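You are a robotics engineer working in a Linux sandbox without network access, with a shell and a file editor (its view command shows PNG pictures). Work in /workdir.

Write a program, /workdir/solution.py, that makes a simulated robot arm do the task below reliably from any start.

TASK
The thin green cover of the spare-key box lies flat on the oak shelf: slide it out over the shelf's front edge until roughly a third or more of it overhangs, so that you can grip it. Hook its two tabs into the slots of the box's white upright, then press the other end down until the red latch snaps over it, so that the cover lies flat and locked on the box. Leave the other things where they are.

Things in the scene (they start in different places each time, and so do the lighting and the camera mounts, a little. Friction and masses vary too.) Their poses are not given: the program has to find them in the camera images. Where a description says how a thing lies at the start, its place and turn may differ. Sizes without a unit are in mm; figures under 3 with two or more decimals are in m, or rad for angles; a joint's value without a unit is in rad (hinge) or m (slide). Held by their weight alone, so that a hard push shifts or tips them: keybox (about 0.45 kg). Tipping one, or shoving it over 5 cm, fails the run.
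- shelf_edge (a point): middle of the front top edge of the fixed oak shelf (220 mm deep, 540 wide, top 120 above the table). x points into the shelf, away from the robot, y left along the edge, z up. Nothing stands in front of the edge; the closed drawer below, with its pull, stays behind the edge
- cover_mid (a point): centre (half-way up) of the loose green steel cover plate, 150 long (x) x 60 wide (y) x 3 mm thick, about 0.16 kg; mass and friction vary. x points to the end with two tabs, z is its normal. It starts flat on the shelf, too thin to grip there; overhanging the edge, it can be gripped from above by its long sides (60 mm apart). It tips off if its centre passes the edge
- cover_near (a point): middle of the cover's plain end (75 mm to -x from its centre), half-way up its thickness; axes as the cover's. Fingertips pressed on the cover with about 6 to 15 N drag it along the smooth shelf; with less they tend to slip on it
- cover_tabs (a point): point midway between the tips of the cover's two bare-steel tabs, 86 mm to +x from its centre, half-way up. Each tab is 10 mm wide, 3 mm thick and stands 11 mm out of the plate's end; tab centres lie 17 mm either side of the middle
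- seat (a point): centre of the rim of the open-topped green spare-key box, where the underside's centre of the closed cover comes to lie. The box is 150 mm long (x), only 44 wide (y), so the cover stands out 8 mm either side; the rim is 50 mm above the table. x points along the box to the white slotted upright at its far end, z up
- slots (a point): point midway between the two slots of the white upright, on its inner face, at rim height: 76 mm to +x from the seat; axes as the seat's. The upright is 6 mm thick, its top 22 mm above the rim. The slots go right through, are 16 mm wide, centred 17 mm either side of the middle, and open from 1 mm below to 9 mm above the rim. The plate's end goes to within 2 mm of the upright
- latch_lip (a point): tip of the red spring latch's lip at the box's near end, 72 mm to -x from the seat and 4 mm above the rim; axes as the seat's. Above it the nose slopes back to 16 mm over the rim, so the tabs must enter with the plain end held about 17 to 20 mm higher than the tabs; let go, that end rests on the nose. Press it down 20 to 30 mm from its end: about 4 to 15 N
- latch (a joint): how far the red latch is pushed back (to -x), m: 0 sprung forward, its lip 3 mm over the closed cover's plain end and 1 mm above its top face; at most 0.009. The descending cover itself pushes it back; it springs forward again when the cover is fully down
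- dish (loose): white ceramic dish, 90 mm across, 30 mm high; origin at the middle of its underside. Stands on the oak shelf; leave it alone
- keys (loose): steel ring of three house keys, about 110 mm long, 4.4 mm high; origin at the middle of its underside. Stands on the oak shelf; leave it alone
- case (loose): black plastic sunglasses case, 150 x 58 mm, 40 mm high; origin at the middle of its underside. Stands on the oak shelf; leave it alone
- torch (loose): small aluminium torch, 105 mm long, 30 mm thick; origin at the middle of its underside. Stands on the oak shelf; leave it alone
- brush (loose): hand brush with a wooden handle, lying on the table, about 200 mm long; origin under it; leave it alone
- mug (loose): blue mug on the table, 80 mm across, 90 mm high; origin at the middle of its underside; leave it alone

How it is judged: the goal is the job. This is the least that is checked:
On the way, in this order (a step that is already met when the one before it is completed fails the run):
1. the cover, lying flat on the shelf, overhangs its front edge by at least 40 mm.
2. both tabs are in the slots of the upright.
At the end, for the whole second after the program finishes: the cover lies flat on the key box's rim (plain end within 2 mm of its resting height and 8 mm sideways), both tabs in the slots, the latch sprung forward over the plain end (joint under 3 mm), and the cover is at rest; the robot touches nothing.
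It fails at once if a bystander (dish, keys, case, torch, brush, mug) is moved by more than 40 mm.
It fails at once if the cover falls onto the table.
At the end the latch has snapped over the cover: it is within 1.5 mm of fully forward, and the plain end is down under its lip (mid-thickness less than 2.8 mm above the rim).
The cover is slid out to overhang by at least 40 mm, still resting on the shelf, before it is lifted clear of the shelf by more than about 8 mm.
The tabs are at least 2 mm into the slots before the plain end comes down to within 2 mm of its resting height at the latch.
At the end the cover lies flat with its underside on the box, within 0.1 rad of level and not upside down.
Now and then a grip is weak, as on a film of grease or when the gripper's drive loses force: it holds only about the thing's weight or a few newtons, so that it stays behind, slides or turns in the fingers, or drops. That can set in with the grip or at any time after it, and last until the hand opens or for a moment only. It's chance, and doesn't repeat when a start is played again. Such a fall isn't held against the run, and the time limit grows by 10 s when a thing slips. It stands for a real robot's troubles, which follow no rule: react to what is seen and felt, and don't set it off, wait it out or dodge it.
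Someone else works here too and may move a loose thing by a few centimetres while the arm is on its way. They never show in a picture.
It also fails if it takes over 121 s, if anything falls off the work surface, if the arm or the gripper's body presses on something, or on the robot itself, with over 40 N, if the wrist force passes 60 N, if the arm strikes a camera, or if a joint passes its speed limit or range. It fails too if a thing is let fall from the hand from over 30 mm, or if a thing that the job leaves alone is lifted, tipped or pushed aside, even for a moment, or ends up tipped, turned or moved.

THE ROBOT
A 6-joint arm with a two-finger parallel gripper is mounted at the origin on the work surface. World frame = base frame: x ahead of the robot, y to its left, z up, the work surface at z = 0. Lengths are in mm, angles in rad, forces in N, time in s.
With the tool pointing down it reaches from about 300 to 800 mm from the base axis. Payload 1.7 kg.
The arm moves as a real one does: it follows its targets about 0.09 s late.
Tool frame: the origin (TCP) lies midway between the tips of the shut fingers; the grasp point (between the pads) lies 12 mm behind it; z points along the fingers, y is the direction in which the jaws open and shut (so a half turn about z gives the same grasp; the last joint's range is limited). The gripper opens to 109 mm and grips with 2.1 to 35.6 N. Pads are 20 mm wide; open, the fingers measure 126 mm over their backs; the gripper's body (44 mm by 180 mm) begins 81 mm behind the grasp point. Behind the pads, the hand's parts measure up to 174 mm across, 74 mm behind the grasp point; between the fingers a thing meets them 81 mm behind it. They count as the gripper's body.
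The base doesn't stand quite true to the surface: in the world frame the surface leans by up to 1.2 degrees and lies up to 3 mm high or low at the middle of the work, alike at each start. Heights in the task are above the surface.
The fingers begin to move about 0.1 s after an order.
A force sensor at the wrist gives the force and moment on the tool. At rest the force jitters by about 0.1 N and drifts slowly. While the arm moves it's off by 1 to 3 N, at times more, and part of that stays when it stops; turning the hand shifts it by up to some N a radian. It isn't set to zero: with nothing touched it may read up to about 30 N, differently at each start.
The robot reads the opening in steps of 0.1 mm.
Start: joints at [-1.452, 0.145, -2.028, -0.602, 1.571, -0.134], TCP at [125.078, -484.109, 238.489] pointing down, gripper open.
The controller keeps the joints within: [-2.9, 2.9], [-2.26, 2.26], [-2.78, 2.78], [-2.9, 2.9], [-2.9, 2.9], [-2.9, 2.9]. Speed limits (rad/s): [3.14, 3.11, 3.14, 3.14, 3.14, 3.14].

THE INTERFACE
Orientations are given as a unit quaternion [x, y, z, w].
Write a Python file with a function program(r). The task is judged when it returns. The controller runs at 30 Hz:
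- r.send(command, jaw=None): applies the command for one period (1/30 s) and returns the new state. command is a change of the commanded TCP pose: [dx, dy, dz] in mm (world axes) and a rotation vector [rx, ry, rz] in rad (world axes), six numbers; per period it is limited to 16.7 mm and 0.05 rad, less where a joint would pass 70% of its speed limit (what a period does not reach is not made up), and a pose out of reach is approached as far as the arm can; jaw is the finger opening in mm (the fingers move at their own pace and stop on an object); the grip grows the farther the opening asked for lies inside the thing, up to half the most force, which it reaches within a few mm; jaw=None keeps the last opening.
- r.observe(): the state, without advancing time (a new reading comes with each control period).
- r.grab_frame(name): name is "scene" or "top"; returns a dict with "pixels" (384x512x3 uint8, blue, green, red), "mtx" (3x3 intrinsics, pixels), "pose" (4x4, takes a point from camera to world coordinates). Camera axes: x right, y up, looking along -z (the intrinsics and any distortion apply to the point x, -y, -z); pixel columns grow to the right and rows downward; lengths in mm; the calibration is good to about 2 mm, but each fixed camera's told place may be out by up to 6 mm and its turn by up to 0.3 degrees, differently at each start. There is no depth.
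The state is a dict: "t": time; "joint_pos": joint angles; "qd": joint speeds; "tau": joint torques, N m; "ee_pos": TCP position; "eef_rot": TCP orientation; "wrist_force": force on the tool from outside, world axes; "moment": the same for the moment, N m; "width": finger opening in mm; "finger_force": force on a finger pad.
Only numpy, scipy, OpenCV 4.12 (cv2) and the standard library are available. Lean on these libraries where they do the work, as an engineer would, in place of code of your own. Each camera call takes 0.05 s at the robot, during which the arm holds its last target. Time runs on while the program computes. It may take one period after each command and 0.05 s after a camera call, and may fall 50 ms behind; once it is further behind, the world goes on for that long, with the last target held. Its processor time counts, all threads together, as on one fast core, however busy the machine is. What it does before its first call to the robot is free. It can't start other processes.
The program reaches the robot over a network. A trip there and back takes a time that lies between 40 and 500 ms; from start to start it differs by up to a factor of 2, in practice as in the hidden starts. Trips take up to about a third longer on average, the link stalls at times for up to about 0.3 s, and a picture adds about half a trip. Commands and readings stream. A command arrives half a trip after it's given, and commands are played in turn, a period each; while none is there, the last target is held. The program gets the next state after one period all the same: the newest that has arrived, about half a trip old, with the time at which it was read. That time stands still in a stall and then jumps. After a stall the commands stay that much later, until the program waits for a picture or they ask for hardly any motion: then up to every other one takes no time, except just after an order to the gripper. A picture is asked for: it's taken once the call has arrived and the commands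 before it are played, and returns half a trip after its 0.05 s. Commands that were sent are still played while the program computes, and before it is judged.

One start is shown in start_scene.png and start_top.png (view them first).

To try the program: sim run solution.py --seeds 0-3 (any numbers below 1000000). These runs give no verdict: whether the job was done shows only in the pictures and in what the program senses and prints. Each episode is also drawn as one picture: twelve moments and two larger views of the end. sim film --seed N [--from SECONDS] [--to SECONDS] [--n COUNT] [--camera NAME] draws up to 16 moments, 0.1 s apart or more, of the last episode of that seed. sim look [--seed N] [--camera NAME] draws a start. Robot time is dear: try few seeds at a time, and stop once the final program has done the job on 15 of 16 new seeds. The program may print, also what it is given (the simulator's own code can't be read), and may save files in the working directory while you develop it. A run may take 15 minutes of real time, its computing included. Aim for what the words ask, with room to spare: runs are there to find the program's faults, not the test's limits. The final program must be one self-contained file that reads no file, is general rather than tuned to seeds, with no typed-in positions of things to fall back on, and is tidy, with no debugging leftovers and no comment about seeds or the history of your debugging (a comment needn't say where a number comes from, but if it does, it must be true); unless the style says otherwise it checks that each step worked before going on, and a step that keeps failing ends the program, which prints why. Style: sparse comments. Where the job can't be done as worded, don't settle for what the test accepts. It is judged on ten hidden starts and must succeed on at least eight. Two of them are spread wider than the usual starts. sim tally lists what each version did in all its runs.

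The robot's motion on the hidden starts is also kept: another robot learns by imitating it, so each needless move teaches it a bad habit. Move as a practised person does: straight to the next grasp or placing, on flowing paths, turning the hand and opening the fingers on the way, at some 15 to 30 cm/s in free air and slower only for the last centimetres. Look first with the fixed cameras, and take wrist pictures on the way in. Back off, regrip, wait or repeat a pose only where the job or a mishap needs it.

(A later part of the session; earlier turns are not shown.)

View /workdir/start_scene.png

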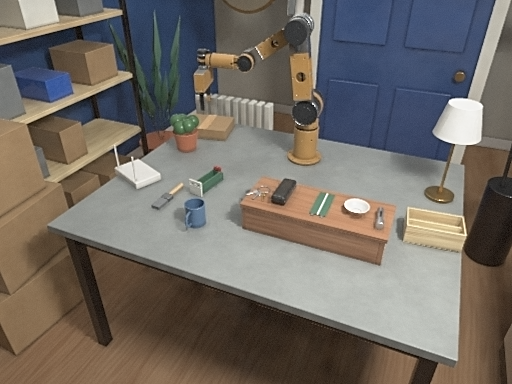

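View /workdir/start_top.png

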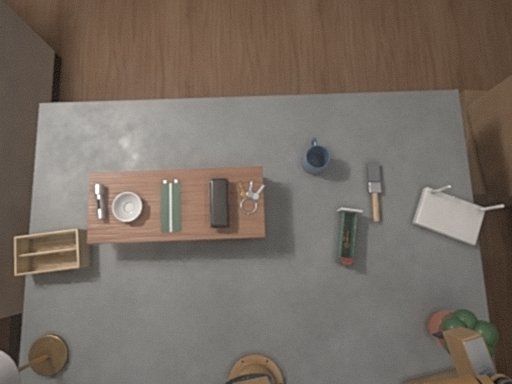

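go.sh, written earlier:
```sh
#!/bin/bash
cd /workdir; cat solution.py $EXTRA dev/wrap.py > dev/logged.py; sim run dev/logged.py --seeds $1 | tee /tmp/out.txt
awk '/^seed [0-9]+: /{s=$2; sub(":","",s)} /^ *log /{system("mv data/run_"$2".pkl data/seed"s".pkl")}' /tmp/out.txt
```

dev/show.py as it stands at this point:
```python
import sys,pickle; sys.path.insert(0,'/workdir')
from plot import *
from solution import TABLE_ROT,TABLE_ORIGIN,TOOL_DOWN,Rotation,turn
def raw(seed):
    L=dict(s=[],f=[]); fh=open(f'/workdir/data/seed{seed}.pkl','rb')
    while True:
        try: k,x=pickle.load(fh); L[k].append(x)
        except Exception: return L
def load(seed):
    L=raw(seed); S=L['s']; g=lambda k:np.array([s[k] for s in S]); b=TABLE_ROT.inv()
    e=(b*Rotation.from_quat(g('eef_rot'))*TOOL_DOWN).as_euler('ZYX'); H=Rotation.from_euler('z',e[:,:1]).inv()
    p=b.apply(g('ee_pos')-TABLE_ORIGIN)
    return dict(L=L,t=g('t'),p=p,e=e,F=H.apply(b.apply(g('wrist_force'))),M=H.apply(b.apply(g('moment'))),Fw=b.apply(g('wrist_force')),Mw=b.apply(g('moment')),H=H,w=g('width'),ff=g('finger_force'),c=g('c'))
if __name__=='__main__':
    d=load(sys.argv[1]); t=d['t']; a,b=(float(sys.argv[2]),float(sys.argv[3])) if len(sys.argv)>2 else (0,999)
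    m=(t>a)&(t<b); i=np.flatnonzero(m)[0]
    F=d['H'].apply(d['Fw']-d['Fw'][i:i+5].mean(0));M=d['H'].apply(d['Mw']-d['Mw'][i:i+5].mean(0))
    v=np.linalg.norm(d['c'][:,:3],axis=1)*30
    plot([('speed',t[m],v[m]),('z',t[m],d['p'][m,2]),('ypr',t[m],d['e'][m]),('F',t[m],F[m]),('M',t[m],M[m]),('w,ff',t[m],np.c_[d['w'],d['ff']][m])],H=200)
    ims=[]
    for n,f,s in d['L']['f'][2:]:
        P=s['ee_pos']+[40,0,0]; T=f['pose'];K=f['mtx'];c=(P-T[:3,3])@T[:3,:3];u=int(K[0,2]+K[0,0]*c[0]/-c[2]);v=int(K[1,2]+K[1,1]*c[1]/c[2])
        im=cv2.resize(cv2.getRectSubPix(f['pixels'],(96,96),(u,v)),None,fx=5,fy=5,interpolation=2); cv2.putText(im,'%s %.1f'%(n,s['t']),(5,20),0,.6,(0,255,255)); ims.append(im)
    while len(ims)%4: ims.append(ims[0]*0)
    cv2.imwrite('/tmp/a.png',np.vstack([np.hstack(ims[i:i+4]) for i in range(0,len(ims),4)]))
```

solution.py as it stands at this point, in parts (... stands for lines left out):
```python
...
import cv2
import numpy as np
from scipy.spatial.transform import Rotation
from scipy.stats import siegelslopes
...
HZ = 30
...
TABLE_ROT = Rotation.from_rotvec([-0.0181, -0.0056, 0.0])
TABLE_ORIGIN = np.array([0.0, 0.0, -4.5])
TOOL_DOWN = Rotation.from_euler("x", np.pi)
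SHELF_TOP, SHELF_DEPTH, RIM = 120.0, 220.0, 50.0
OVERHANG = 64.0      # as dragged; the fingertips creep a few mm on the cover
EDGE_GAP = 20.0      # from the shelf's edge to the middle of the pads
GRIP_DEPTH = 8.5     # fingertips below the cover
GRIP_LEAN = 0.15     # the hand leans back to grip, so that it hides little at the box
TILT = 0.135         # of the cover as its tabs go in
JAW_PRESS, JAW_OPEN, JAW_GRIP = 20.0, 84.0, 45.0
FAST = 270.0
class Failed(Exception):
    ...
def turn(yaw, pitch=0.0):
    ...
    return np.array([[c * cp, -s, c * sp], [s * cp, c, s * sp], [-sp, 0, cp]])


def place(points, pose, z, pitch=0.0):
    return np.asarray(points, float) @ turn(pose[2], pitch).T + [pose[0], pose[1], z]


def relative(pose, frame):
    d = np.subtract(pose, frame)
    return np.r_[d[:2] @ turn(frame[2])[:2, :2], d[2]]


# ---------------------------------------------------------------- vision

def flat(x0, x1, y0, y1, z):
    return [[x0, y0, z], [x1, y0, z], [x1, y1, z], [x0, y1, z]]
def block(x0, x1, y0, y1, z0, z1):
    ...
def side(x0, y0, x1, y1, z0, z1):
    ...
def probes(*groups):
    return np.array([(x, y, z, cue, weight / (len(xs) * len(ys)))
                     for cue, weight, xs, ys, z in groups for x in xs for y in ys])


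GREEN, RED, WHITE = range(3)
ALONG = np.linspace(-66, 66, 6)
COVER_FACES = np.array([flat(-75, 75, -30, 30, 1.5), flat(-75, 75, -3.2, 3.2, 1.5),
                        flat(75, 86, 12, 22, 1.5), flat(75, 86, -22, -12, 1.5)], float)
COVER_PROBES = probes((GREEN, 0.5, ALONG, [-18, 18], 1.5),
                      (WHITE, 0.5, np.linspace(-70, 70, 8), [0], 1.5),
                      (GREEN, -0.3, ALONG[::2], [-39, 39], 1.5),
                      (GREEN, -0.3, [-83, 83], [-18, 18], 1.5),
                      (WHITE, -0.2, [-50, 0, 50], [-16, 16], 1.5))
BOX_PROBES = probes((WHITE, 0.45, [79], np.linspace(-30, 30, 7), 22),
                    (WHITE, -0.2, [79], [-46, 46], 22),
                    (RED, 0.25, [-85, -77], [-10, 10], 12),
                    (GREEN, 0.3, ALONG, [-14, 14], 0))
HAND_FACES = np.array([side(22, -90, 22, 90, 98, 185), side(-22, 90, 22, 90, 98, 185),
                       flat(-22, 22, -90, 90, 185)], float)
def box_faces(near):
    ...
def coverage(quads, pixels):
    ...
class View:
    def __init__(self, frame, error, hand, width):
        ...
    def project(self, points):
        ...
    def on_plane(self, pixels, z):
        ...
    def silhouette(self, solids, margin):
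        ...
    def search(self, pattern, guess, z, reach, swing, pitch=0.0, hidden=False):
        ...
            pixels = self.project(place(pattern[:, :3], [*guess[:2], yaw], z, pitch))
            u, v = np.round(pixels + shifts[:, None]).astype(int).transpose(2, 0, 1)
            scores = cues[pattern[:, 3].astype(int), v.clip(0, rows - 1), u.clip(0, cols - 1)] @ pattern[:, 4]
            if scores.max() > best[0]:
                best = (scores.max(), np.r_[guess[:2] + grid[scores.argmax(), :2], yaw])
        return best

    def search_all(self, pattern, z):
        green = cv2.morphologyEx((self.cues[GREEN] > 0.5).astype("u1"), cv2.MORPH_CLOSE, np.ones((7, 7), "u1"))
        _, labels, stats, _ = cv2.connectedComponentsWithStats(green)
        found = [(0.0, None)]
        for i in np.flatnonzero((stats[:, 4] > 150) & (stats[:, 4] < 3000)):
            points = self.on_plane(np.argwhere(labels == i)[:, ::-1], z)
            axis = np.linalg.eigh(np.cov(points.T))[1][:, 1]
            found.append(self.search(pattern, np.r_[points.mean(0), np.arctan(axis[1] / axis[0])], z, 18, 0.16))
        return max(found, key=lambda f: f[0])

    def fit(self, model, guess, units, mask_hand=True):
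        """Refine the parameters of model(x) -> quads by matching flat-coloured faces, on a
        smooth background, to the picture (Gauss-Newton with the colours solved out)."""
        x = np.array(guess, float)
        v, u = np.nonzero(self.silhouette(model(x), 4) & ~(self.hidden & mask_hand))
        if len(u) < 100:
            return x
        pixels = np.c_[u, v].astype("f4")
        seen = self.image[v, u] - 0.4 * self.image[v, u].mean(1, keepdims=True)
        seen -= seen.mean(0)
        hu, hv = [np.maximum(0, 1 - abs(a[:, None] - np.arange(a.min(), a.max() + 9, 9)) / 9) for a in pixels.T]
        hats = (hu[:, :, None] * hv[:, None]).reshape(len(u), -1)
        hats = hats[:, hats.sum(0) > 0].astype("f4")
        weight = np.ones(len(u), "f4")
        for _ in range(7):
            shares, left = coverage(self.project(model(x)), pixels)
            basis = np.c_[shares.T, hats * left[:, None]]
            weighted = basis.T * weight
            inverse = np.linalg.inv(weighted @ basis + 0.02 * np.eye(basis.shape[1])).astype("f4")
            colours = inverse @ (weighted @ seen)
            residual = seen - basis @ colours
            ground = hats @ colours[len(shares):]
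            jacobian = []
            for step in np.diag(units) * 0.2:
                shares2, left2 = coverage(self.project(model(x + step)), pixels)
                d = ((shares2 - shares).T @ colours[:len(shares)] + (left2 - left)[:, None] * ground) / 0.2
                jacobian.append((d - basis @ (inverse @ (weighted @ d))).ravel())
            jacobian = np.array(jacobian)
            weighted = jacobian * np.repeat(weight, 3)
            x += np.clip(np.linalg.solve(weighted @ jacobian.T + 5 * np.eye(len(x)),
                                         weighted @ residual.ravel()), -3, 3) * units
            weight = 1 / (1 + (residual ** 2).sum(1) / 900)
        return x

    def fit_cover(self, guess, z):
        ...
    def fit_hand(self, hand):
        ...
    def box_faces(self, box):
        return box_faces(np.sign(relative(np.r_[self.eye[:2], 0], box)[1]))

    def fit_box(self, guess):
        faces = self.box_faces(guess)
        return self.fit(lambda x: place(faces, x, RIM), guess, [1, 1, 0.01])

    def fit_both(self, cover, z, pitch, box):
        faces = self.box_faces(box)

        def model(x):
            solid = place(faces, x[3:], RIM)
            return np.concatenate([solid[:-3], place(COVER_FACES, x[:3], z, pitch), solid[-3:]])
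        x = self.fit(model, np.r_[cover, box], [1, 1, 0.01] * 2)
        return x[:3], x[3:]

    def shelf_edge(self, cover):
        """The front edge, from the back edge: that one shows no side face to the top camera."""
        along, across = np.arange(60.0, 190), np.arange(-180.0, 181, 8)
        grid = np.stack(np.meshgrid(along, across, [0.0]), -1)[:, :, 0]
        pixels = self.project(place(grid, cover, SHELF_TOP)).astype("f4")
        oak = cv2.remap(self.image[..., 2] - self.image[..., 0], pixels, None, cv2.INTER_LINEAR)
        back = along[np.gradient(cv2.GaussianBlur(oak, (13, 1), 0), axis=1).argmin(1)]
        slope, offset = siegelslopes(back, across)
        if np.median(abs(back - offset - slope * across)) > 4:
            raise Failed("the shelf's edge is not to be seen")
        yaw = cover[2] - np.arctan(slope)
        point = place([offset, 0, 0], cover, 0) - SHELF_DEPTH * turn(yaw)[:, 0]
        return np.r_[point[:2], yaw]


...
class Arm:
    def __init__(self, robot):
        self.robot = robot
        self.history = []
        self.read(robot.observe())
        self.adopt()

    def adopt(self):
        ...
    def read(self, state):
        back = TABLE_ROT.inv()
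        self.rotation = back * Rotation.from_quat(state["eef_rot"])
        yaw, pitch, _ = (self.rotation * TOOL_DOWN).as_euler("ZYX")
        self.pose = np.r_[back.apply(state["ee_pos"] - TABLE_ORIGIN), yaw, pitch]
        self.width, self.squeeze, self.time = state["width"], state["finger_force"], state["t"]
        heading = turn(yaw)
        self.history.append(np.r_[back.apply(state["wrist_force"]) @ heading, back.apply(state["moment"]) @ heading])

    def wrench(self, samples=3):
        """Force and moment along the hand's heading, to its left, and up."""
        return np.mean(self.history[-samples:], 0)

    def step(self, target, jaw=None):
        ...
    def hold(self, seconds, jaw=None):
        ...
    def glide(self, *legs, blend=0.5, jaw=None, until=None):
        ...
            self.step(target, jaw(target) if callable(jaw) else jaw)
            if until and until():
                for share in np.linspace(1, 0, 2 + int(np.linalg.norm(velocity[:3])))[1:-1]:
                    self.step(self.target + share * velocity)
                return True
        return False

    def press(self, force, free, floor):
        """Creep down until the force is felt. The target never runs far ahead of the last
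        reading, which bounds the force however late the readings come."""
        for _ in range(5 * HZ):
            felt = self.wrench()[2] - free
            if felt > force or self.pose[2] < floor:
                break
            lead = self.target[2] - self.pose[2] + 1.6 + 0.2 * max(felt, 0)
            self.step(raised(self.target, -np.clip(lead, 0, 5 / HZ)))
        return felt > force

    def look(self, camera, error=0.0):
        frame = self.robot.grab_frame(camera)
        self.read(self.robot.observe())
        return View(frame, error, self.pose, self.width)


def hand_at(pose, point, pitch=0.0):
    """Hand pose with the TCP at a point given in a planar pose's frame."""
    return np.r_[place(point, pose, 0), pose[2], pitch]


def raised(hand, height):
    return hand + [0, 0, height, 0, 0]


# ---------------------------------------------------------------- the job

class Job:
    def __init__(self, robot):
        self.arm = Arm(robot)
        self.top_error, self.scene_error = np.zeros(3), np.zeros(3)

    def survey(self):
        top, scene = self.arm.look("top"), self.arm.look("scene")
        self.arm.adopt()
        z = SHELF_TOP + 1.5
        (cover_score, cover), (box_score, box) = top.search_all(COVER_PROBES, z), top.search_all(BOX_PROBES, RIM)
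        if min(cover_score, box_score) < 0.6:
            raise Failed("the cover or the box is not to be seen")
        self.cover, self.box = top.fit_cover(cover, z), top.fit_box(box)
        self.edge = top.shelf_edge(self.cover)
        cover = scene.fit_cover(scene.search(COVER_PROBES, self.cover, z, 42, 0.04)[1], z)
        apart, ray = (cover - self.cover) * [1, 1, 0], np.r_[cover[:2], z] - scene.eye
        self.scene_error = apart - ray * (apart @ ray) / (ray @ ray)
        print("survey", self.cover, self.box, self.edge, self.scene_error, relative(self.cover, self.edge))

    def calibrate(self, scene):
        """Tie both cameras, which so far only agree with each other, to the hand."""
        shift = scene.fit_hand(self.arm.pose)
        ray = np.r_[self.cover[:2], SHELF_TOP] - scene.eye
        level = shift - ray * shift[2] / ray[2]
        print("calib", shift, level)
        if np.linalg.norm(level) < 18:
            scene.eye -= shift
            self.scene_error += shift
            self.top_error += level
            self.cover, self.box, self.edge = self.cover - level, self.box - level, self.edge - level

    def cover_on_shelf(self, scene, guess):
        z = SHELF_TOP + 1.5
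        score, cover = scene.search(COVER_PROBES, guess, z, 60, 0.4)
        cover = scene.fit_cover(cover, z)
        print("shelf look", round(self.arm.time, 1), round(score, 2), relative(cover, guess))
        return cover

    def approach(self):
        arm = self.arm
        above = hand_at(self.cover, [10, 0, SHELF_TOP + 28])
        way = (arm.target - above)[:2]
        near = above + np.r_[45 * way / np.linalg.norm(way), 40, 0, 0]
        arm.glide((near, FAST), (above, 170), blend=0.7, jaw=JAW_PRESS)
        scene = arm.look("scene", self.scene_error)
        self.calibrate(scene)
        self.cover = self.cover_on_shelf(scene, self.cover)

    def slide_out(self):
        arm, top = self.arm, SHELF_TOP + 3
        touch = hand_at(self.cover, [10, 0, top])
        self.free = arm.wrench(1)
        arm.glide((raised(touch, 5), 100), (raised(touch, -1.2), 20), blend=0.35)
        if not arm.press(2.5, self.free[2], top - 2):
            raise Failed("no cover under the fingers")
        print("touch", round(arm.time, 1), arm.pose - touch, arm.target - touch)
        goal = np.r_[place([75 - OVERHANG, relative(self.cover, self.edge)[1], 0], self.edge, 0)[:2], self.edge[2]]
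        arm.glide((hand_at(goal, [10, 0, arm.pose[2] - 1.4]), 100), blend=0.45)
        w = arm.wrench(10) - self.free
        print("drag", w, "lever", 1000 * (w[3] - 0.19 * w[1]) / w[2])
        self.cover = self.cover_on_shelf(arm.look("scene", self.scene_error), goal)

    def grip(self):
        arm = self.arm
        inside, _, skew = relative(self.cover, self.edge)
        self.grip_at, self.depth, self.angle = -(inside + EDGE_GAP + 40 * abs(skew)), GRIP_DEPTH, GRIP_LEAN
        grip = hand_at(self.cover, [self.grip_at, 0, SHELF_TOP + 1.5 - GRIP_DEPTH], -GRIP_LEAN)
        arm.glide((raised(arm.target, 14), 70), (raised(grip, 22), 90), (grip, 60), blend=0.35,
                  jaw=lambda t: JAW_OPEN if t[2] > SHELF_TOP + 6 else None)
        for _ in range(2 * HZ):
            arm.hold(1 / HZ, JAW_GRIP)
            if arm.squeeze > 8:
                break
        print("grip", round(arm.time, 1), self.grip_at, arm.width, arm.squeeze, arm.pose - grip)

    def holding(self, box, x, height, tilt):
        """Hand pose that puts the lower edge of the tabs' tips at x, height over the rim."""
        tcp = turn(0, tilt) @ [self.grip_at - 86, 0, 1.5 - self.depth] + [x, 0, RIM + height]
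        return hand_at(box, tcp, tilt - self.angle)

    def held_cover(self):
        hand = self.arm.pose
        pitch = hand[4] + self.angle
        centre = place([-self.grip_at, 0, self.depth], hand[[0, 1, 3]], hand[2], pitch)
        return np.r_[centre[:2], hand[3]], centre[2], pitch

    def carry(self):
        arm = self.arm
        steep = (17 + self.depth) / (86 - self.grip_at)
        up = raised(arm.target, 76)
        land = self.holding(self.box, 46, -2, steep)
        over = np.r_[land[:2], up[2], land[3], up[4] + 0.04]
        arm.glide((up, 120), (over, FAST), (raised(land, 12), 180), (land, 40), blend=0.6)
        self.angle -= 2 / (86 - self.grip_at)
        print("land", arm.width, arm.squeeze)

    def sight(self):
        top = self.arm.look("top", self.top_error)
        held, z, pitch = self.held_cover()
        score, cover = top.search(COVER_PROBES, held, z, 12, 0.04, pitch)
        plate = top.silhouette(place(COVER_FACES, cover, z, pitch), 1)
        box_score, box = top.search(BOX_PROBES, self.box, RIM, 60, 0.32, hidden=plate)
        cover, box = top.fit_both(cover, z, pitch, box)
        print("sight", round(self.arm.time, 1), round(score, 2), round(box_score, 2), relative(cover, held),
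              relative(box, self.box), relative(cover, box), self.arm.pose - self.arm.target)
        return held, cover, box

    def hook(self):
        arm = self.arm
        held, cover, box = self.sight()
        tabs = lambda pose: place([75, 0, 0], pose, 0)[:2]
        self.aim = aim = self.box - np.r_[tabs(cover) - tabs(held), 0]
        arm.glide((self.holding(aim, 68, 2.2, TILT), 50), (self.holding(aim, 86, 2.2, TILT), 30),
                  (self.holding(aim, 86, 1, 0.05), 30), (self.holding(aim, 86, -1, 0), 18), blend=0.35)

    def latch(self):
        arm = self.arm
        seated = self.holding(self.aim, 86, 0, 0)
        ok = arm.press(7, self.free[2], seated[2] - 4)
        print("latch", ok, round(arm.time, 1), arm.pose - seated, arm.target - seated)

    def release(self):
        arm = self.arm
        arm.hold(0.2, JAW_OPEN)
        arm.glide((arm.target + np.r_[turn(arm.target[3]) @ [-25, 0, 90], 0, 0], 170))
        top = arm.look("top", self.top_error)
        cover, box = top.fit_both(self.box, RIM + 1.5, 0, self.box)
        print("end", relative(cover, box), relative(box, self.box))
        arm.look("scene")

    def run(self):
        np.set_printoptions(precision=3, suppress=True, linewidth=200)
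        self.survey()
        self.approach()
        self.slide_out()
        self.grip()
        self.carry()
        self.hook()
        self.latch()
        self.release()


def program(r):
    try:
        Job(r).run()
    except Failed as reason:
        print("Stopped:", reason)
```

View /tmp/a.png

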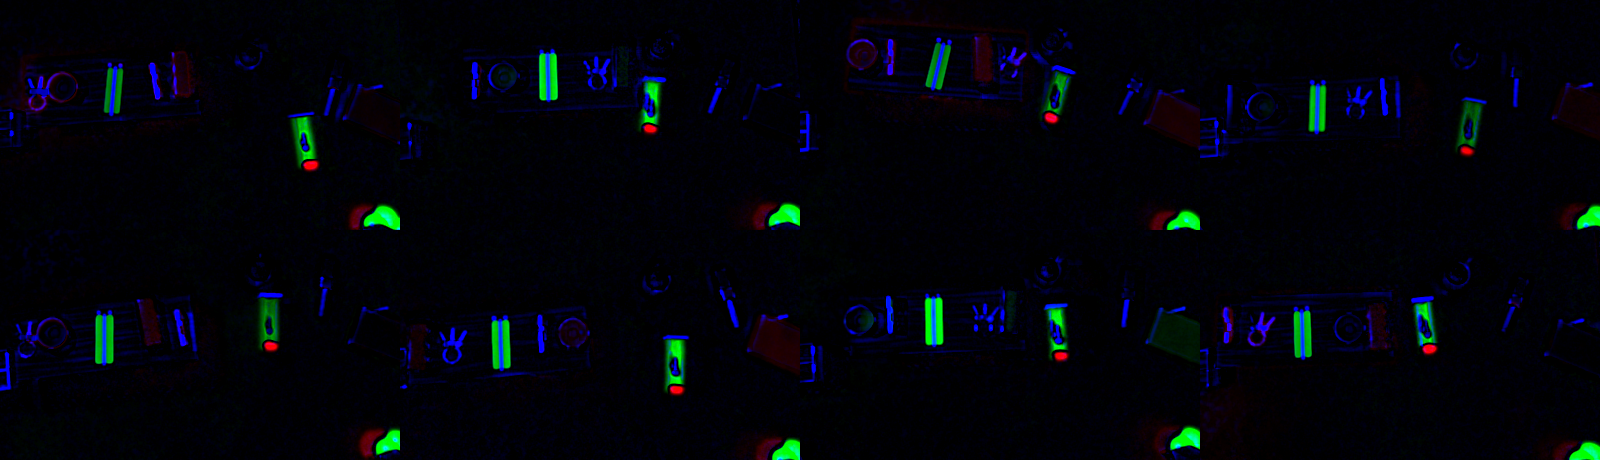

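```bash
cd /workdir; python3 - <<'E'
s=open('solution.py').read()
def rep(a,b):
    global s
    assert s.count(a)==1,(a,s.count(a)); s=s.replace(a,b)
a=s.index("    def search_all");b=s.index("    def fit(self")
s=s[:a]+'''    def search_all(self, pattern, z):
        """The same over all that the arm can reach, the pattern pointing away from the robot."""
        cell, pad = 4.0, 25
        xs, ys = np.arange(130, 900, cell), np.arange(-720, 620, cell)
        maps = {}
        for height, cue in set(map(tuple, pattern[:, 2:4])):
            grid = np.stack(np.meshgrid(xs, ys, [z + height], indexing="ij"), -1)[:, :, 0]
            maps[height, cue] = cv2.remap(self.cues[int(cue)], self.project(grid).astype("f4"), None, cv2.INTER_LINEAR)
        rows, cols = len(xs) - 2 * pad, len(ys) - 2 * pad
        best = (-np.inf, None)
        for yaw in np.arange(-1.52, 1.53, 0.08):
            offsets = pad + np.round(place(pattern[:, :3], [0, 0, yaw], 0)[:, :2] / cell).astype(int)
            scores = sum(float(weight) * maps[height, cue][i:i + rows, j:j + cols]
                         for (i, j), (height, cue, weight) in zip(offsets, pattern[:, 2:]))
            i, j = np.unravel_index(scores.argmax(), scores.shape)
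            if scores[i, j] > best[0]:
                best = (scores[i, j], np.array([xs[pad + i], ys[pad + j], yaw]))
        return self.search(pattern, best[1], z, 6, 0.08)

'''+s[b:]
rep("/ 0.14,","/ 0.1,")
rep("(GREEN, 0.3, ALONG, [-14, 14], 0))","(GREEN, 0.3, ALONG, [-16, 16], 0))")
open('solution.py','w').write(s)
E
cd dev; time python3 stats.py
```

View /tmp/a.png

```text
sd cs bs cx cy cyaw bx by byaw in skew front hx hy hy2 r
[   0.      0.84    0.68  479.68   44.28   -0.24  360.18 -424.43   -0.31   87.21   -0.15   -6.   -173.11 -292.1  -271.15  411.72]
[  69.5     0.99    0.92  558.27  176.33   -0.    488.92 -298.28   -0.07   97.89   -0.     -0.44   27.79 -113.86 -108.03  495.76]
[ 139.      1.      0.99  647.16  284.26    0.25  621.18 -120.33    0.15  109.68    0.15    5.    228.55   40.03   53.95  581.41]
[40.41  0.02  0.05 39.38 52.08  0.1  57.35 63.47  0.14  5.98  0.08  2.58 69.47 71.72 72.67 38.18]
[[ 13.    43.69  -3.01  15.78]
 [137.    70.73   2.45  15.53]
 [138.    34.83  14.67  38.29]
 [ 77.    97.99  -1.64  14.13]
 [120.    30.23  40.03  53.95]
 [113.   124.05 -14.88   2.93]
 [ 15.    42.43  -1.89   2.31]
 [ 48.    26.56  -8.63   0.24]
 [ 32.    51.4   -0.75  -3.26]
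 [ 84.    25.42 -22.58  -4.11]
 [  1.   120.83 -21.37  -5.58]
 [ 98.    61.08 -28.1  -10.15]]

real	0m12.435s
user	0m47.866s
sys	0m0.099s
```

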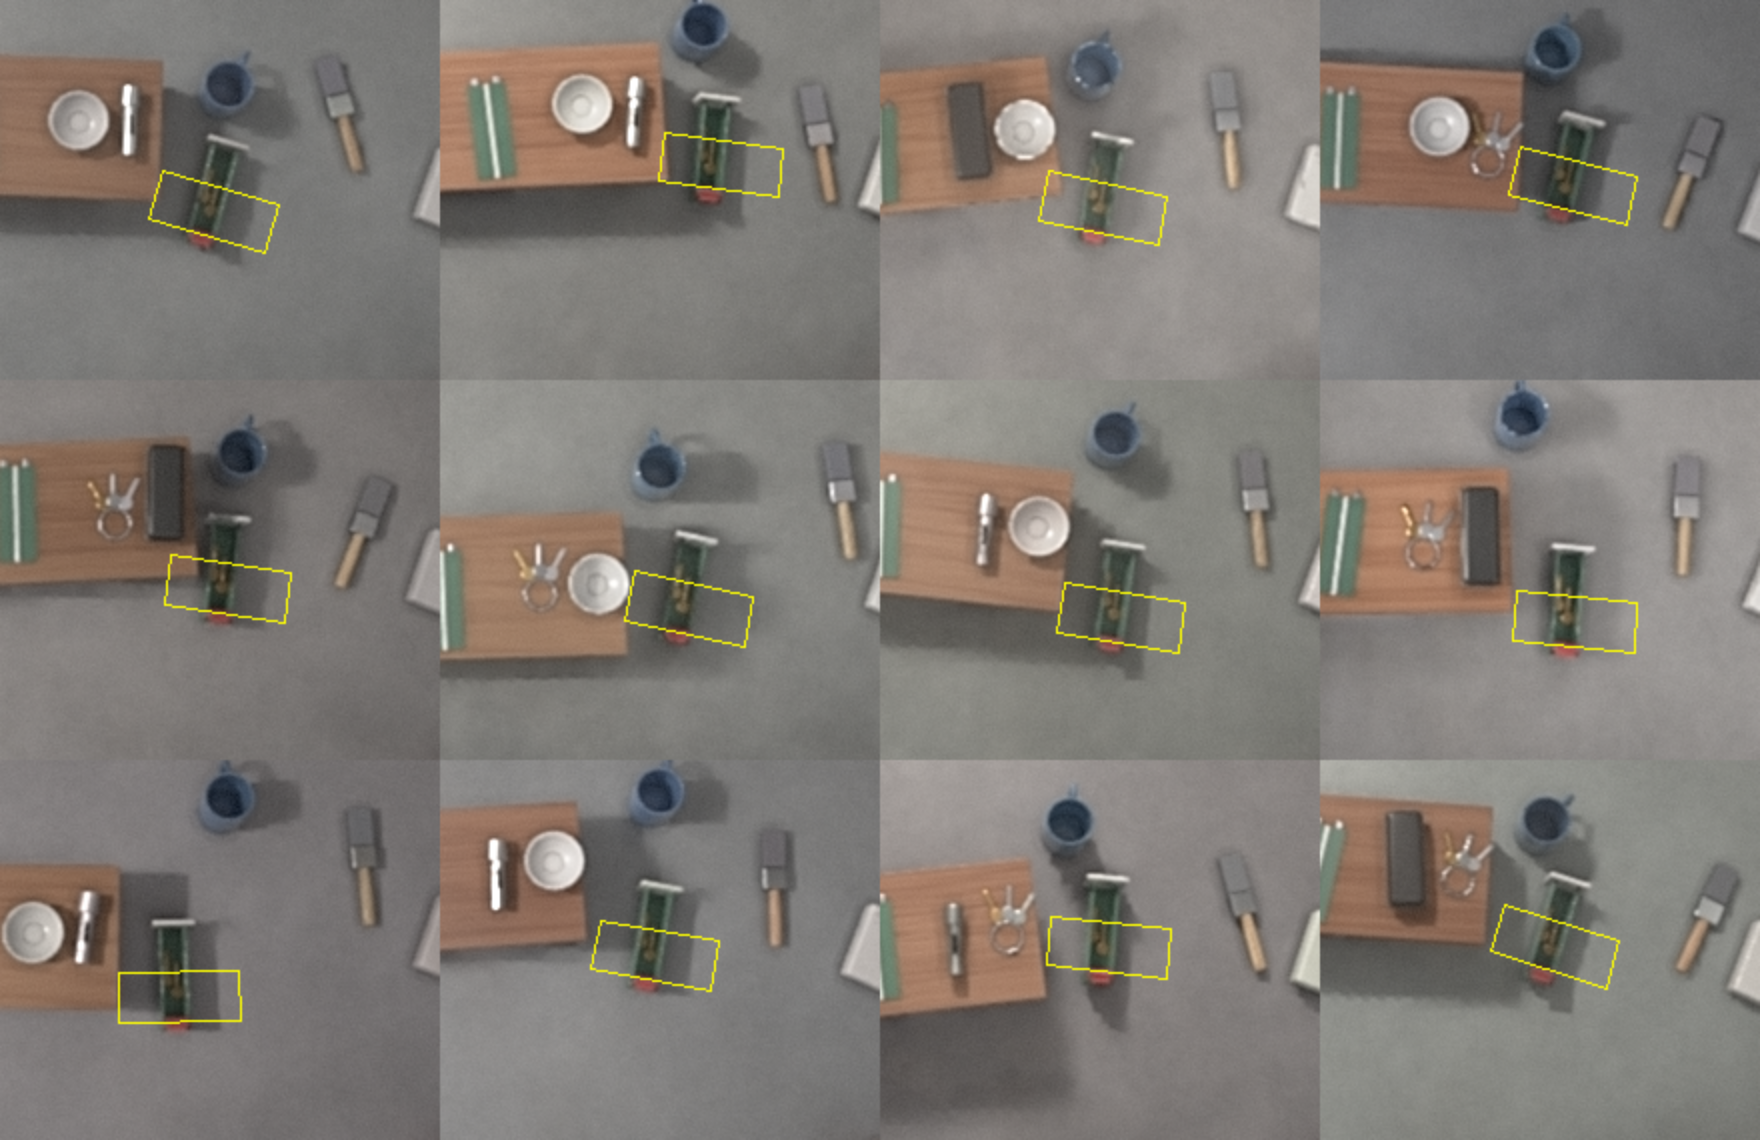

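```bash
cd /workdir; python3 - <<'E'
s=open('solution.py').read()
def rep(a,b):
    global s
    assert s.count(a)==1,(a,s.count(a)); s=s.replace(a,b)
a=s.index("HZ = 30");b=s.index("def turn(")
s=s[:a]+'''HZ = 30
# How the base stands to the surface and the fingertips to the tool frame, measured by touch.
TABLE_ROT = Rotation.from_rotvec([-0.0181, -0.0056, 0.0])
TABLE_ORIGIN = np.array([0.0, 0.0, -4.5])
TOOL_DOWN = Rotation.from_euler("x", np.pi + 0.007)

SHELF_TOP, SHELF_DEPTH, RIM = 120.0, 220.0, 50.0
TABS = 86.0          # from the cover's centre to the tips of its tabs
OVERHANG = 64.0      # as dragged; the cover falls a few mm short
EDGE_GAP = 19.0      # from the shelf's edge to the middle of the pads
GRIP_DEPTH = 7.5     # fingertips below the cover
GRIP_LEAN = 0.16     # the hand leans back to grip, so that it hides little at the box
TILT = 0.135         # of the cover as its tabs go in
CRUISE = 190.0       # fingertip height that clears the things on the shelf
JAW_PRESS, JAW_OPEN, JAW_GRIP = 20.0, 82.0, 45.0
FAST = 270.0


class Mishap(Exception):
    """A step went wrong; take stock and go on from there."""


class Failed(Exception):
    """The job cannot go on."""


'''+s[b:]
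rep('''def relative(pose, frame):
    d = np.subtract(pose, frame)
    return np.r_[d[:2] @ turn(frame[2])[:2, :2], d[2]]
''','''def compose(frame, pose):
    return np.r_[place([pose[0], pose[1], 0], frame, 0)[:2], frame[2] + pose[2]]


def relative(pose, frame):
    d = np.subtract(pose, frame)
    return np.r_[d[:2] @ turn(frame[2])[:2, :2], d[2]]
''')
rep('''    def shelf_edge(self''','''    def box_under(self, cover, z, pitch, guess):
        """(score, cover, box) for a box that the cover partly hides; the score is the box's."""
        plate = self.silhouette(place([flat(-75, 62, -30, 30, 1.5), flat(-75, 75, -3, 3, 1.5)], cover, z, pitch), 1)
        score, box = self.search(BOX_PROBES, guess, RIM, 54, 0.24, hidden=plate)
        faces = self.box_faces(box)

        def model(x):
            solid = place(faces, x[3:], RIM)
            return np.concatenate([solid[:-3], place(COVER_FACES, x[:3], z, pitch), solid[-3:]])
        x = np.r_[cover, box]
        for _ in range(2):
            x = self.fit(model, x, [1, 1, 0.01] * 2)
        return score, x[:3], x[3:]

    def shelf_edge(self''')
a=s.index("    def fit_both");b=s.index("    def box_under"); s=s[:a]+s[b:]
rep("(self.rotation * TOOL_DOWN).as_euler","(self.rotation * TOOL_DOWN.inv()).as_euler")
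rep('''        self.history = []
''','''        self.history, self.time = [], None
''')
rep('''        self.width, self.squeeze, self.time = state["width"], state["finger_force"], state["t"]
        heading = turn(yaw)
        self.history.append(np.r_[back.apply(state["wrist_force"]) @ heading, back.apply(state["moment"]) @ heading])

    def wrench(self, samples=3):
        """Force and moment along the hand's heading, to its left, and up."""
        return np.mean(self.history[-samples:], 0)
''','''        if state["t"] != self.time:
            force, moment = back.apply([state["wrist_force"], state["moment"]]) @ turn(yaw)
            self.history.append((force[2], moment[1]))
        self.width, self.squeeze, self.time = state["width"], state["finger_force"], state["t"]

    def lift(self, samples=3):
        """Upward force on the hand."""
        return np.mean(self.history[-samples:], 0)[0]

    def nod(self, samples=3):
        """Moment about the jaw's axis: a weight ahead or a push from the front raises it."""
        return np.median(self.history[-samples:], 0)[1]
''')
a=s.index("    def press(");b=s.index("def hand_at")
s=s[:a]+'''    def press(self, free, force, lowest, highest):
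        """Creep down until the force is felt between two heights. The target never runs far
        ahead of the last reading, which bounds the force however late the readings come."""
        for _ in range(5 * HZ):
            felt = self.lift() - free
            if felt > force and self.pose[2] < highest:
                return True
            if felt > 20 or self.pose[2] < lowest:
                break
            lead = self.target[2] - self.pose[2] + 1.6 + 0.2 * max(felt, 0)
            self.step(raised(self.target, -np.clip(lead, 0, 5 / HZ)))
        return False

    def look(self, camera, error=0.0):
        frame = self.robot.grab_frame(camera)
        self.read(self.robot.observe())
        if np.linalg.norm((self.pose - self.target)[:3]) > 12:  # motion out of reach is not made up
            self.adopt()
        return View(frame, error, self.pose, self.width)


'''+s[b:]
a=s.index("class Job")
s=s[:a]+'''class Job:
    def __init__(self, robot):
        self.arm = Arm(robot)
        self.park = self.arm.pose.copy()
        self.top_error, self.scene_error, self.calibrated = np.zeros(3), np.zeros(3), False
        self.over_box = False

    def run(self):
        self.survey()
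        resume = self.from_shelf
        for _ in range(5):
            try:
                return resume()
            except Mishap as mishap:
                print(f"{self.arm.time:.1f} s: {mishap}")
                if self.arm.time > 100:
                    raise Failed(f"out of time: {mishap}")
                resume, reason = self.take_stock(), mishap
        raise Failed(f"too many mishaps, the last: {reason}")

    def top(self):
        return self.arm.look("top", self.top_error)

    def scene(self):
        return self.arm.look("scene", self.scene_error)

    def survey(self):
        top, scene = self.top(), self.scene()
        self.arm.adopt()
        z = SHELF_TOP + 1.5
        (cover_score, cover), (box_score, box) = top.search_all(COVER_PROBES, z), top.search_all(BOX_PROBES, RIM)
        if min(cover_score, box_score) < 0.5:
            raise Failed("the cover or the box is not to be seen")
        self.cover, self.box = top.fit_cover(cover, z), top.fit_box(box)
        self.edge = top.shelf_edge(self.cover)
        cover = scene.fit_cover(scene.search(COVER_PROBES, self.cover, z, 42, 0.04)[1], z)
        apart, ray = (cover - self.cover) * [1, 1, 0], np.r_[cover[:2], z] - scene.eye
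        self.scene_error = apart - ray * (apart @ ray) / (ray @ ray)
        print("survey", self.cover, self.box, self.edge, self.scene_error)  #DBG

    def calibrate(self, scene):
        """Tie both cameras, which so far only agree with each other, to the hand."""
        shift = scene.fit_hand(self.arm.pose)
        ray = np.r_[self.cover[:2], SHELF_TOP] - scene.eye
        level = shift - ray * shift[2] / ray[2]
        print("calib", level)  #DBG
        if np.linalg.norm(level) < 18:
            scene.eye -= shift
            self.scene_error += shift
            self.top_error += level
            self.cover, self.box, self.edge = self.cover - level, self.box - level, self.edge - level
        self.calibrated = True

    # ------------------------------------------------------------ the shelf

    def overhang(self):
        return 75 - relative(self.cover, self.edge)[0]

    def spot_on_shelf(self, scene, guess):
        z = SHELF_TOP + 1.5
        score, cover = scene.search(COVER_PROBES, guess, z, 54, 0.4)
        if score > 0.5:
            self.cover = scene.fit_cover(cover, z)
        print("shelf look", round(self.arm.time, 1), round(score, 2), relative(self.cover, guess), self.overhang())  #DBG
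        return score > 0.5

    def way_to(self, hand):
        """Legs that end at a hand pose, passing over whatever stands between."""
        start = self.arm.target
        way = (start - hand)[:2]
        distance = np.linalg.norm(way)
        if distance < 90:
            return [(hand, 120)]
        rise = [(np.r_[start[:2], CRUISE, start[3:]], 170)] if start[2] < CRUISE - 10 else []
        short = 45 * way / distance if hand[2] > SHELF_TOP + 20 else 0
        return rise + [(np.r_[hand[:2] + short, CRUISE, hand[3:]], FAST), (hand, 170)]

    def from_shelf(self):
        if self.overhang() < 50:
            self.slide_out()
        inside, _, skew = relative(self.cover, self.edge)
        at = -(inside + EDGE_GAP) / np.cos(skew) - 40 * abs(np.tan(skew))
        room = np.linalg.norm(place([at, 0, 0], self.cover, 0)) - 360  # before the elbow folds up
        self.grip(at, SHELF_TOP + 1.5, 0.0, GRIP_DEPTH, np.clip(room / 250, 0.04, GRIP_LEAN))
        self.rest = self.arm.target.copy()
        self.fit_to_box()

    def slide_out(self):
        arm, top = self.arm, SHELF_TOP + 3
        arm.glide(*self.way_to(hand_at(self.cover, [10, 0, top + 25])), blend=0.7, jaw=JAW_PRESS)
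        scene = self.scene()
        if not self.calibrated:
            self.calibrate(scene)
        if not self.spot_on_shelf(scene, self.cover):
            raise Mishap("the cover is not where it was")
        touch, free = hand_at(self.cover, [10, 0, top]), arm.lift(1)
        arm.glide((raised(touch, 5), 100), (raised(touch, -1.4), 20), blend=0.35)
        if not arm.press(free, 2.5, top - 2, top + 4):
            raise Mishap("no cover under the fingertips")
        goal = compose(self.edge, [75 - OVERHANG, relative(self.cover, self.edge)[1], 0])
        arm.glide((hand_at(goal, [10, 0, arm.pose[2] - 0.9]), 100), blend=0.45)
        print("drag", arm.lift(10) - free)  #DBG
        if not self.spot_on_shelf(self.scene(), goal) or self.overhang() < 50:
            raise Mishap("the cover did not come far enough over the edge")

    # ------------------------------------------------------------ the cover in the hand

    def grip(self, at, z, pitch, depth, lean):
        """Grip the long sides, `at` along the cover, whose centre lies at height z."""
        arm = self.arm
        hand = hand_at(self.cover, turn(0, pitch) @ [at, 0, -depth] + [0, 0, z], pitch - lean)
        if arm.target[2] < SHELF_TOP + 10:
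            legs = [(raised(arm.target, 14), 70), (raised(hand, 21), 90)]
        else:
            legs = self.way_to(raised(hand, 21))
        on_table = z < RIM / 2
        last = [(raised(hand, 4), 60), (hand, 8)] if on_table else [(hand, 60)]
        clear = arm.target[2] + 5 if arm.target[2] < SHELF_TOP + 10 else 0
        free = arm.lift(10) if not clear else np.inf
        if arm.glide(*legs, *last, blend=0.35 if clear else 0.6, jaw=lambda t: JAW_OPEN if t[2] > clear else None,
                     until=lambda: arm.lift() - free > 12):
            raise Mishap("the fingers struck something")
        for _ in range(round(1.5 * HZ)):
            if arm.width > JAW_OPEN - 8:
                self.free, self.free_nod = arm.lift(5), arm.nod(5)
            arm.hold(1 / HZ, JAW_GRIP)
            if arm.squeeze > 10:
                break
        self.grip_at, self.angle, self.depth = at, lean, depth + hand[2] - arm.pose[2]
        print("grip", round(arm.time, 1), at, arm.width, arm.squeeze, arm.pose - hand)  #DBG
        if not self.gripping() or arm.squeeze < 10:
            arm.hold(0.3, JAW_OPEN)
            raise Mishap("the grip is not firm")

    def gripping(self):
        return 55 < self.arm.width < 66

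    def held(self, droop=0.0):
        """Planar pose, height and pitch of the cover, going by the hand."""
        hand = self.arm.pose
        pitch = hand[4] + self.angle + droop
        centre = place([0, 0, self.depth], hand[[0, 1, 3]], hand[2], hand[4] + self.angle)
        centre -= self.grip_at * turn(hand[3], pitch)[:, 0]
        return np.r_[centre[:2], hand[3]], centre[2], pitch

    def holding(self, x, height, tilt):
        """Hand pose that puts the lower edge of the tabs' tips at x along the box, height over the rim."""
        tcp = turn(0, tilt) @ [self.grip_at - TABS, 0, 1.5 - self.depth] + [x, 0, RIM + height]
        return hand_at(self.aim, tcp, tilt - self.angle)

    def landing(self, x):
        """Aims the tabs a little below the rim, so that they end up on it however the cover
        sags in the pads. The fingertips stay above the latch, wherever the box has got to."""
        return self.holding(x, -4.5, (20.5 + self.depth) / (TABS - self.grip_at))

    def slip_watch(self, lifting, lowest):
        """A test for the carry: true once the cover feels left behind, turned or obstructed."""
        arm, nods = self.arm, []
        start, level = arm.pose[2], arm.target[4]
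        share = 0.6 * 1.57 * (-self.grip_at + 190 * self.angle) / 1000  # of the cover's moment at the wrist

        def test():
            if not self.gripping():
                return True
            if not nods and lifting and arm.pose[2] < start + 6 or arm.pose[2] < lowest and len(nods) > 5:
                return False
            nods.append(arm.nod(1) + 1.1 * (arm.pose[4] - level))  # the hand's own weight, as it pitches
            if lifting and len(nods) == 6 and np.median(nods) - self.free_nod < share:
                return True
            jolt = len(nods) > 10 and np.min(abs(nods[-2:] - np.median(nods[-16:-2]))) > 0.13
            sag = (len(nods) > 20 and abs(arm.pose[4] - level) < 0.015
                   and np.median(nods[-10:]) < np.median(nods[-40:-10]) - 0.045)
            return jolt or sag or arm.lift() - self.free > 1.2
        return test

    def droop(self):
        scene, droops = self.scene(), np.arange(-0.1, 1.7, 0.05)
        scores = [scene.search(COVER_PROBES, cover, z, 6, 0, pitch)[0] for cover, z, pitch in map(self.held, droops)]
        print("droop", round(self.arm.time, 1), droops[np.argmax(scores)], max(scores))  #DBG
        return droops[np.argmax(scores)] if max(scores) > 0.4 else np.inf

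    def carry(self):
        arm, droop = self.arm, 0.0
        land = self.landing(38)
        for attempt in range(4):
            legs, start = [], arm.target
            if np.linalg.norm((land - start)[:2]) > 20:
                height = CRUISE + 120 * max(droop, 0)
                if start[2] < RIM:  # the tabs may lie under the shelf's top
                    legs.append((start + np.r_[turn(start[3]) @ [-20, 0, 25], 0, 0], 80))
                    start = legs[0][0]
                legs += [(np.r_[start[:2], height, start[3:]], 120), (np.r_[land[:2], height, land[3], start[4]], FAST)]
            legs += [(raised(land, 12), 180), (land, 40)]
            if not arm.glide(*legs, blend=0.6, until=self.slip_watch(attempt == 0, land[2] + 25)):
                return
            if not self.gripping():
                raise Mishap("the cover slipped out of the fingers")
            droop = self.droop()
            if droop > 0.22:
                break
        raise Mishap("the cover turned in the fingers")

    # ------------------------------------------------------------ the box

    def fit_to_box(self):
        self.aim = self.box
        if self.over_box:
            self.hop()
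        else:
            self.carry()
        self.hook()
        seated = self.holding(TABS, 0, 0)[2]
        if not self.arm.press(self.free, 7, seated - 2.5, seated + 1.2):
            raise Mishap("the cover did not come down firmly on the rim")
        self.finish()

    def hop(self):
        land = self.landing(45)
        self.arm.glide((np.r_[self.arm.target[:2], land[2] + 16, self.arm.target[3:]], 70),
                       (raised(land, 14), 90), (land, 45), blend=0.35)

    def sight(self):
        """With the tabs on the rim, see the cover and the box in one picture and aim by their
        offset, which is free of the camera's error. Returns the tabs' pose on the box."""
        top, hand = self.top(), self.arm.pose
        if not self.gripping():
            raise Mishap("the cover slipped out of the fingers")
        self.angle = np.arcsin((hand[2] + self.depth - 1.5 - RIM) / (TABS - self.grip_at)) - hand[4]
        held, z, pitch = self.held()
        score, cover, box = top.box_under(held, z, pitch, self.box)
        cover_score = top.search(COVER_PROBES[COVER_PROBES[:, 0] > 30], cover, z, 0, 0, pitch)[0]
        ends = [compose(pose, [76, 0, 0]) for pose in (box, self.box)]
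        moved = relative(*ends)
        print("sight", round(self.arm.time, 1), round(score, 2), round(cover_score, 2), relative(compose(cover, [75, 0, 0]), compose(held, [75, 0, 0])), moved, self.arm.lift(1) - self.free)  #DBG
        self.over_box = score > 0.3 and abs(relative(cover, box)[1]) < 14
        if score < 0.3 or cover_score < 0.15 or abs(relative(cover, held)[0]) > 12:
            raise Mishap("the cover and the box do not show as they should")
        # The earlier picture showed more of the box: keep to it as far as this one agrees.
        if abs(moved[2]) < 0.04:
            moved[2] /= 3
            if np.linalg.norm(moved[:2]) < 2.5:
                moved[1] /= 3
        self.box = compose(compose(ends[1], moved), [-76, 0, 0])
        self.aim = compose(held, relative(self.box, cover))
        return relative(compose(cover, [TABS, 0, 0]), self.box)

    def block_watch(self):
        """A test for the way in: true if the tabs push the box, or the cover meets the latch's top."""
        arm, before, entering = self.arm, [], []
        seated = self.holding(TABS, 0, 0)[2]

        def test():
            x = relative(self.held()[0], self.aim)[0] + TABS
            if 62 < x < 83:
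                (before if x < 74 else entering).append(arm.nod(1))
                if before and len(entering) > 2 and np.median(entering[-3:]) - np.median(before) > 0.13:
                    return True
            return arm.lift() - self.free > 6 and arm.pose[2] > seated + 7.5
        return test

    def hook(self):
        """Slide the tabs in and, in the same move, swing the plain end down past the latch."""
        arm = self.arm
        for nudge in (0, 0, 2.5, -2.5):
            for _ in range(3):
                if abs(self.sight()[1]) < 6:
                    break
                self.hop()
            self.aim = compose(self.aim, [0, nudge, 0])
            inward = [(self.holding(56, 5, TILT), 55), (self.holding(68, 2.2, TILT), 40), (self.holding(TABS, 2.2, TILT), 26)]
            down = [(self.holding(TABS, 1, 0.05), 30), (self.holding(TABS, -1, 0), 18)]
            if not arm.glide(*inward, *down, blend=0.35, until=self.block_watch()):
                return
            top = self.top()
            held, z, pitch = self.held()
            cover = compose(self.box, relative(held, self.aim))
            _, _, box = top.box_under(cover, z, pitch, self.box)
            pushed = relative(compose(box, [76, 0, 0]), self.box)[0] - 76
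            print("blocked?", round(arm.time, 1), pushed, relative(cover, self.box))  #DBG
            if pushed < 3 and relative(cover, self.box)[0] > -5:
                arm.glide((self.holding(TABS, 1.5, min(pitch, TILT)), 20), *down, blend=0.35)
                return
            print(f"{arm.time:.1f} s: the tabs missed the slots")
            self.aim = compose(self.aim, [pushed, 0, 0])
            arm.glide((self.holding(60, 5, 0.2), 45), (self.landing(50), 40), blend=0.35)
        raise Mishap("the tabs keep missing the slots")

    def press_home(self):
        arm, shut = self.arm, RIM + 3
        point = hand_at(self.box, [-50, 0, shut])
        arm.glide(*self.way_to(raised(point, 25)), (raised(point, 9), 50), blend=0.6, jaw=JAW_PRESS)
        if not arm.press(arm.lift(5), 8, shut - 3, shut + 1.2):
            raise Mishap("the cover does not go down past the latch")
        self.finish()

    def withdraw(self):
        arm = self.arm
        if self.gripping():
            arm.hold(0.2, JAW_OPEN)
        back = np.r_[turn(arm.target[3]) @ [-70, 0, 80], 0, 0]
        arm.glide((raised(arm.target, 30), 130), (arm.target + back, 190))

    def finish(self):
        self.withdraw()
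        top = self.top()
        score, cover = top.search(COVER_PROBES, self.box, RIM + 1.5, 30, 0.16)
        _, cover, box = top.box_under(cover, RIM + 1.5, 0.0, self.box)
        x, y, yaw = relative(cover, box)
        print("end", round(self.arm.time, 1), score, relative(cover, box), relative(box, self.box))  #DBG
        if score < 0.5 or x < -7 or abs(y + 75 * yaw) > 6 or abs(y - 75 * yaw) > 8:
            raise Mishap("the cover does not lie true on the box")
        print("The cover is latched on the box.")

    # ------------------------------------------------------------ after a mishap

    def lay_back(self):
        """Put the cover back over the shelf's edge. Swinging down about the place of its tabs
        lays it flat at whatever angle it hangs in the fingers."""
        arm, rest = self.arm, self.rest
        if np.linalg.norm((arm.target - rest)[:2]) < 45:
            arm.glide((np.r_[rest[:2], arm.target[2], rest[3:]], 60), (raised(rest, 8), 80), (raised(rest, 1), 25))
            return
        length = TABS - self.grip_at

        def swung(angle):
            return rest + np.r_[turn(rest[3]) @ [1 - np.cos(angle), 0, np.sin(angle)] * length, 0, 0]
        above = raised(swung(np.pi / 2), 60)
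        arm.glide((np.r_[arm.target[:2], above[2], arm.target[3:]], 150), (above, 180), blend=0.8, until=lambda: not self.gripping())
        if self.gripping():
            arm.glide((raised(above, -30), 80), (raised(above, -60), 25), until=lambda: arm.lift() - self.free > 2)
            length = max(length, arm.pose[2] - rest[2])
            arm.glide(*[(swung(angle), 80) for angle in np.arange(1.4, 0.05, -0.1)], (raised(rest, 1), 25), blend=0.4)

    def take_stock(self):
        """Empty the hand, find the cover again and return the step to go on with."""
        arm = self.arm
        if self.gripping() and not self.over_box and self.rest is not None:
            self.lay_back()
        if arm.width > JAW_PRESS + 10:
            arm.hold(0.3, JAW_OPEN)
        self.over_box, self.rest = False, None
        if np.linalg.norm(arm.target[:2] - self.cover[:2]) < 110 and arm.target[2] > RIM + 50:
            arm.glide((raised(arm.target, max(SHELF_TOP + 30 - arm.target[2], 0)), 100))
            if self.spot_on_shelf(self.scene(), self.cover) and self.overhang() < 75:
                return self.from_shelf
        arm.glide((np.r_[arm.target[:2], max(arm.target[2], CRUISE), arm.target[3:]], 170), (self.park, FAST), blend=0.7)
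        return self.relocate(self.top())

    def relocate(self, top):
        z = RIM + 8
        score, cover = top.search_all(COVER_PROBES, z)
        if score < 0.6:
            raise Failed("the cover is not to be seen lying face up")
        _, on_box, box = top.box_under(cover, z, 0.08, self.box)
        x, y, yaw = relative(on_box, box)
        print("relocate", score, cover, x, y, yaw)  #DBG
        if abs(x) < 75 and abs(y) < 24:
            self.box, self.cover = box, on_box
            if x > -6 and abs(y + 75 * yaw) < 5:
                return self.press_home
            self.over_box = True
            return self.from_box
        score, box = top.search_all(BOX_PROBES, RIM)
        if score < 0.5:
            raise Failed("the box is not to be seen")
        self.box = top.fit_box(box)

        # Its size in the picture tells the shelf from the table.
        def along_ray(pose, height):
            return np.r_[top.on_plane(top.project([[*pose[:2], z]]), height)[0], pose[2]]
        *cover, height = top.fit(lambda p: place(COVER_FACES, along_ray(p, p[3]), p[3]), np.r_[cover, z], [1, 1, 0.01, 10])
        print("height", height)  #DBG
        if height > z:
            self.cover = top.fit_cover(along_ray(cover, SHELF_TOP + 1.5), SHELF_TOP + 1.5)
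            return self.from_shelf
        self.cover = top.fit_cover(along_ray(cover, 1.5), 1.5)
        return self.from_table

    def from_box(self):
        """The tabs lie on the rim and the plain end on the latch."""
        tilt = 16 / (relative(self.cover, self.box)[0] + TABS + 82)
        self.grip(-34, RIM + 1.5 + TABS * tilt, tilt, GRIP_DEPTH, GRIP_LEAN)
        self.fit_to_box()

    def from_table(self):
        """Only the very fingertips can pinch it here."""
        self.grip(-28, 1.5, 0.0, 1.4, 0.0)
        on_shelf = compose(self.edge, [TABS - OVERHANG, 0, 0])
        self.rest = hand_at(on_shelf, [-28, 0, SHELF_TOP])
        self.fit_to_box()


def program(r):
    np.set_printoptions(precision=3, suppress=True, linewidth=200)  #DBG
    try:
        Job(r).run()
    except Failed as reason:
        print("Stopped:", reason)
'''
rep("        self.over_box = False\n\n    def run","        self.over_box, self.rest = False, None\n\n    def run")
open('solution.py','w').write(s)
E
sed -i 's/\*TOOL_DOWN).as_euler/*TOOL_DOWN.inv()).as_euler/' dev/show.py
dev/go.sh 2-5
```

```text
seed 2: ran (22.52 s, 0.19 s of it while the program computed)
  peaks (forces smoothed over 0.04 s; joint_speed as a share of its limit): {'wrist_N': 16.45, 'joint_speed': 0.25}; upsets: ['keybox was moved 19 mm at 14.4 s']
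  printed:
    log 65340106
    survey [554.005 200.408  -0.188] [ 416.652 -387.576   -0.281] [460.087 194.565  -0.082] [-1.758  6.058  0.238]
    calib [3.552 0.369 0.   ]
    shelf look 5.6 0.9 [ 0.135 -0.132  0.006] -18.245422363772178
    drag 13.638045291467442
    shelf look 8.6 0.9 [10.221  0.865 -0.202] 53.77940309389187
    grip 10.7 -49.24011351604853 59.598 17.711567401493085 [-0.61   0.531 -0.501  0.002  0.001]
    sight 15.7 0.59 0.21 [-2.028 -0.063  0.007] [18.471 -4.562  0.017] -0.15055210144211273
    end 21.0 0.9024239378670851 [3.709 0.985 0.001] [ 0.628 -2.224 -0.003]
    The cover is latched on the box.
seed 3: ran (23.39 s, 0.19 s of it while the program computed)
  peaks (forces smoothed over 0.04 s; joint_speed as a share of its limit): {'wrist_N': 16.09, 'joint_speed': 0.26}; upsets: ['keybox was moved 25 mm at 13.5 s']
  printed:
    log 65235029
    survey [570.995 222.647   0.021] [ 464.156 -394.339   -0.233] [468.019 220.434   0.021] [ 1.113  1.725 -2.17 ]
    calib [-0.451 -3.265  0.   ]
    shelf look 5.5 0.89 [ 1.347 -0.143  0.002] -29.34740821599415
    drag 13.972793107310086
    shelf look 8.7 0.87 [ 3.106  1.307 -0.081] 60.89390937575867
    grip 10.7 -36.48173209918264 59.598 17.883829157929085 [-0.525  0.465 -0.393  0.001  0.001]
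    sight 15.6 0.58 0.18 [-0.93  -1.485 -0.011] [-17.123  18.537   0.007] -0.3722801578390745
    sight 17.3 0.53 0.19 [ 0.6   -0.448  0.001] [-0.091 -1.265  0.019] -0.42632408788163145
    end 21.9 0.9125496336258947 [5.352 1.806 0.007] [ 0.134 -2.223 -0.011]
    The cover is latched on the box.
seed 4: ran (21.01 s, 0.25 s of it while the program computed)
  peaks (forces smoothed over 0.04 s; joint_speed as a share of its limit): {'wrist_N': 15.36, 'joint_speed': 0.25}
  printed:
    log 66291698
    survey [621.207 182.759  -0.093] [ 477.948 -248.628   -0.232] [514.671 192.713  -0.093] [-3.842 -4.273  7.121]
    calib [-3.094  1.664  0.   ]
    shelf look 5.5 0.83 [ 0.124 -0.097  0.008] -32.12371198004023
    drag 12.740031021375977
    shelf look 8.6 0.8 [ 4.977 -2.56  -0.093] 59.023027336192115
    grip 10.6 -38.880439307410526 59.598 17.776237940200048 [-0.242 -0.034 -0.494  0.     0.001]
    sight 14.8 0.53 0.23 [-1.227  1.98  -0.017] [-0.299  0.473 -0.008] -0.063289920605067
    end 19.5 0.9330743834376335 [ 5.535  1.468 -0.011] [ 1.488 -0.272  0.016]
    The cover is latched on the box.
seed 5: ran (23.15 s, 0.21 s of it while the program computed)
  peaks (forces smoothed over 0.04 s; joint_speed as a share of its limit): {'wrist_N': 16.13, 'joint_speed': 0.28}
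  printed:
    log 65602952
    survey [546.916 151.043  -0.125] [ 476.01  -371.336   -0.292] [456.166 144.957  -0.046] [-0.807 -6.722  4.06 ]
    calib [1.274 0.86  0.   ]
    shelf look 5.6 0.89 [ 0.87  -0.103  0.008] -16.235996839812273
    drag 14.024069560430643
    shelf look 8.7 0.8 [ 6.132 -3.113 -0.101] 57.86807601024866
    grip 10.8 -40.38925379250731 59.598 17.92083889245987 [-0.116 -0.232  0.01  -0.     0.   ]
    droop 13.9 0.05000000000000002 0.8139214285028478
    sight 16.6 0.52 0.22 [-3.109  2.656  0.035] [-0.274 -0.207  0.007] 0.1721334723347816
    end 21.6 0.903361258469522 [ 5.657  0.63  -0.002] [-0.471 -1.662 -0.019]
    The cover is latched on the box.
seed 2 drawn, picture: /workdir/pics/film_26_2.png
seed 3 drawn, picture: /workdir/pics/film_26_3.png
seed 4 drawn, picture: /workdir/pics/film_26_4.png
seed 5 drawn, picture: /workdir/pics/film_26_5.png
4 run
```

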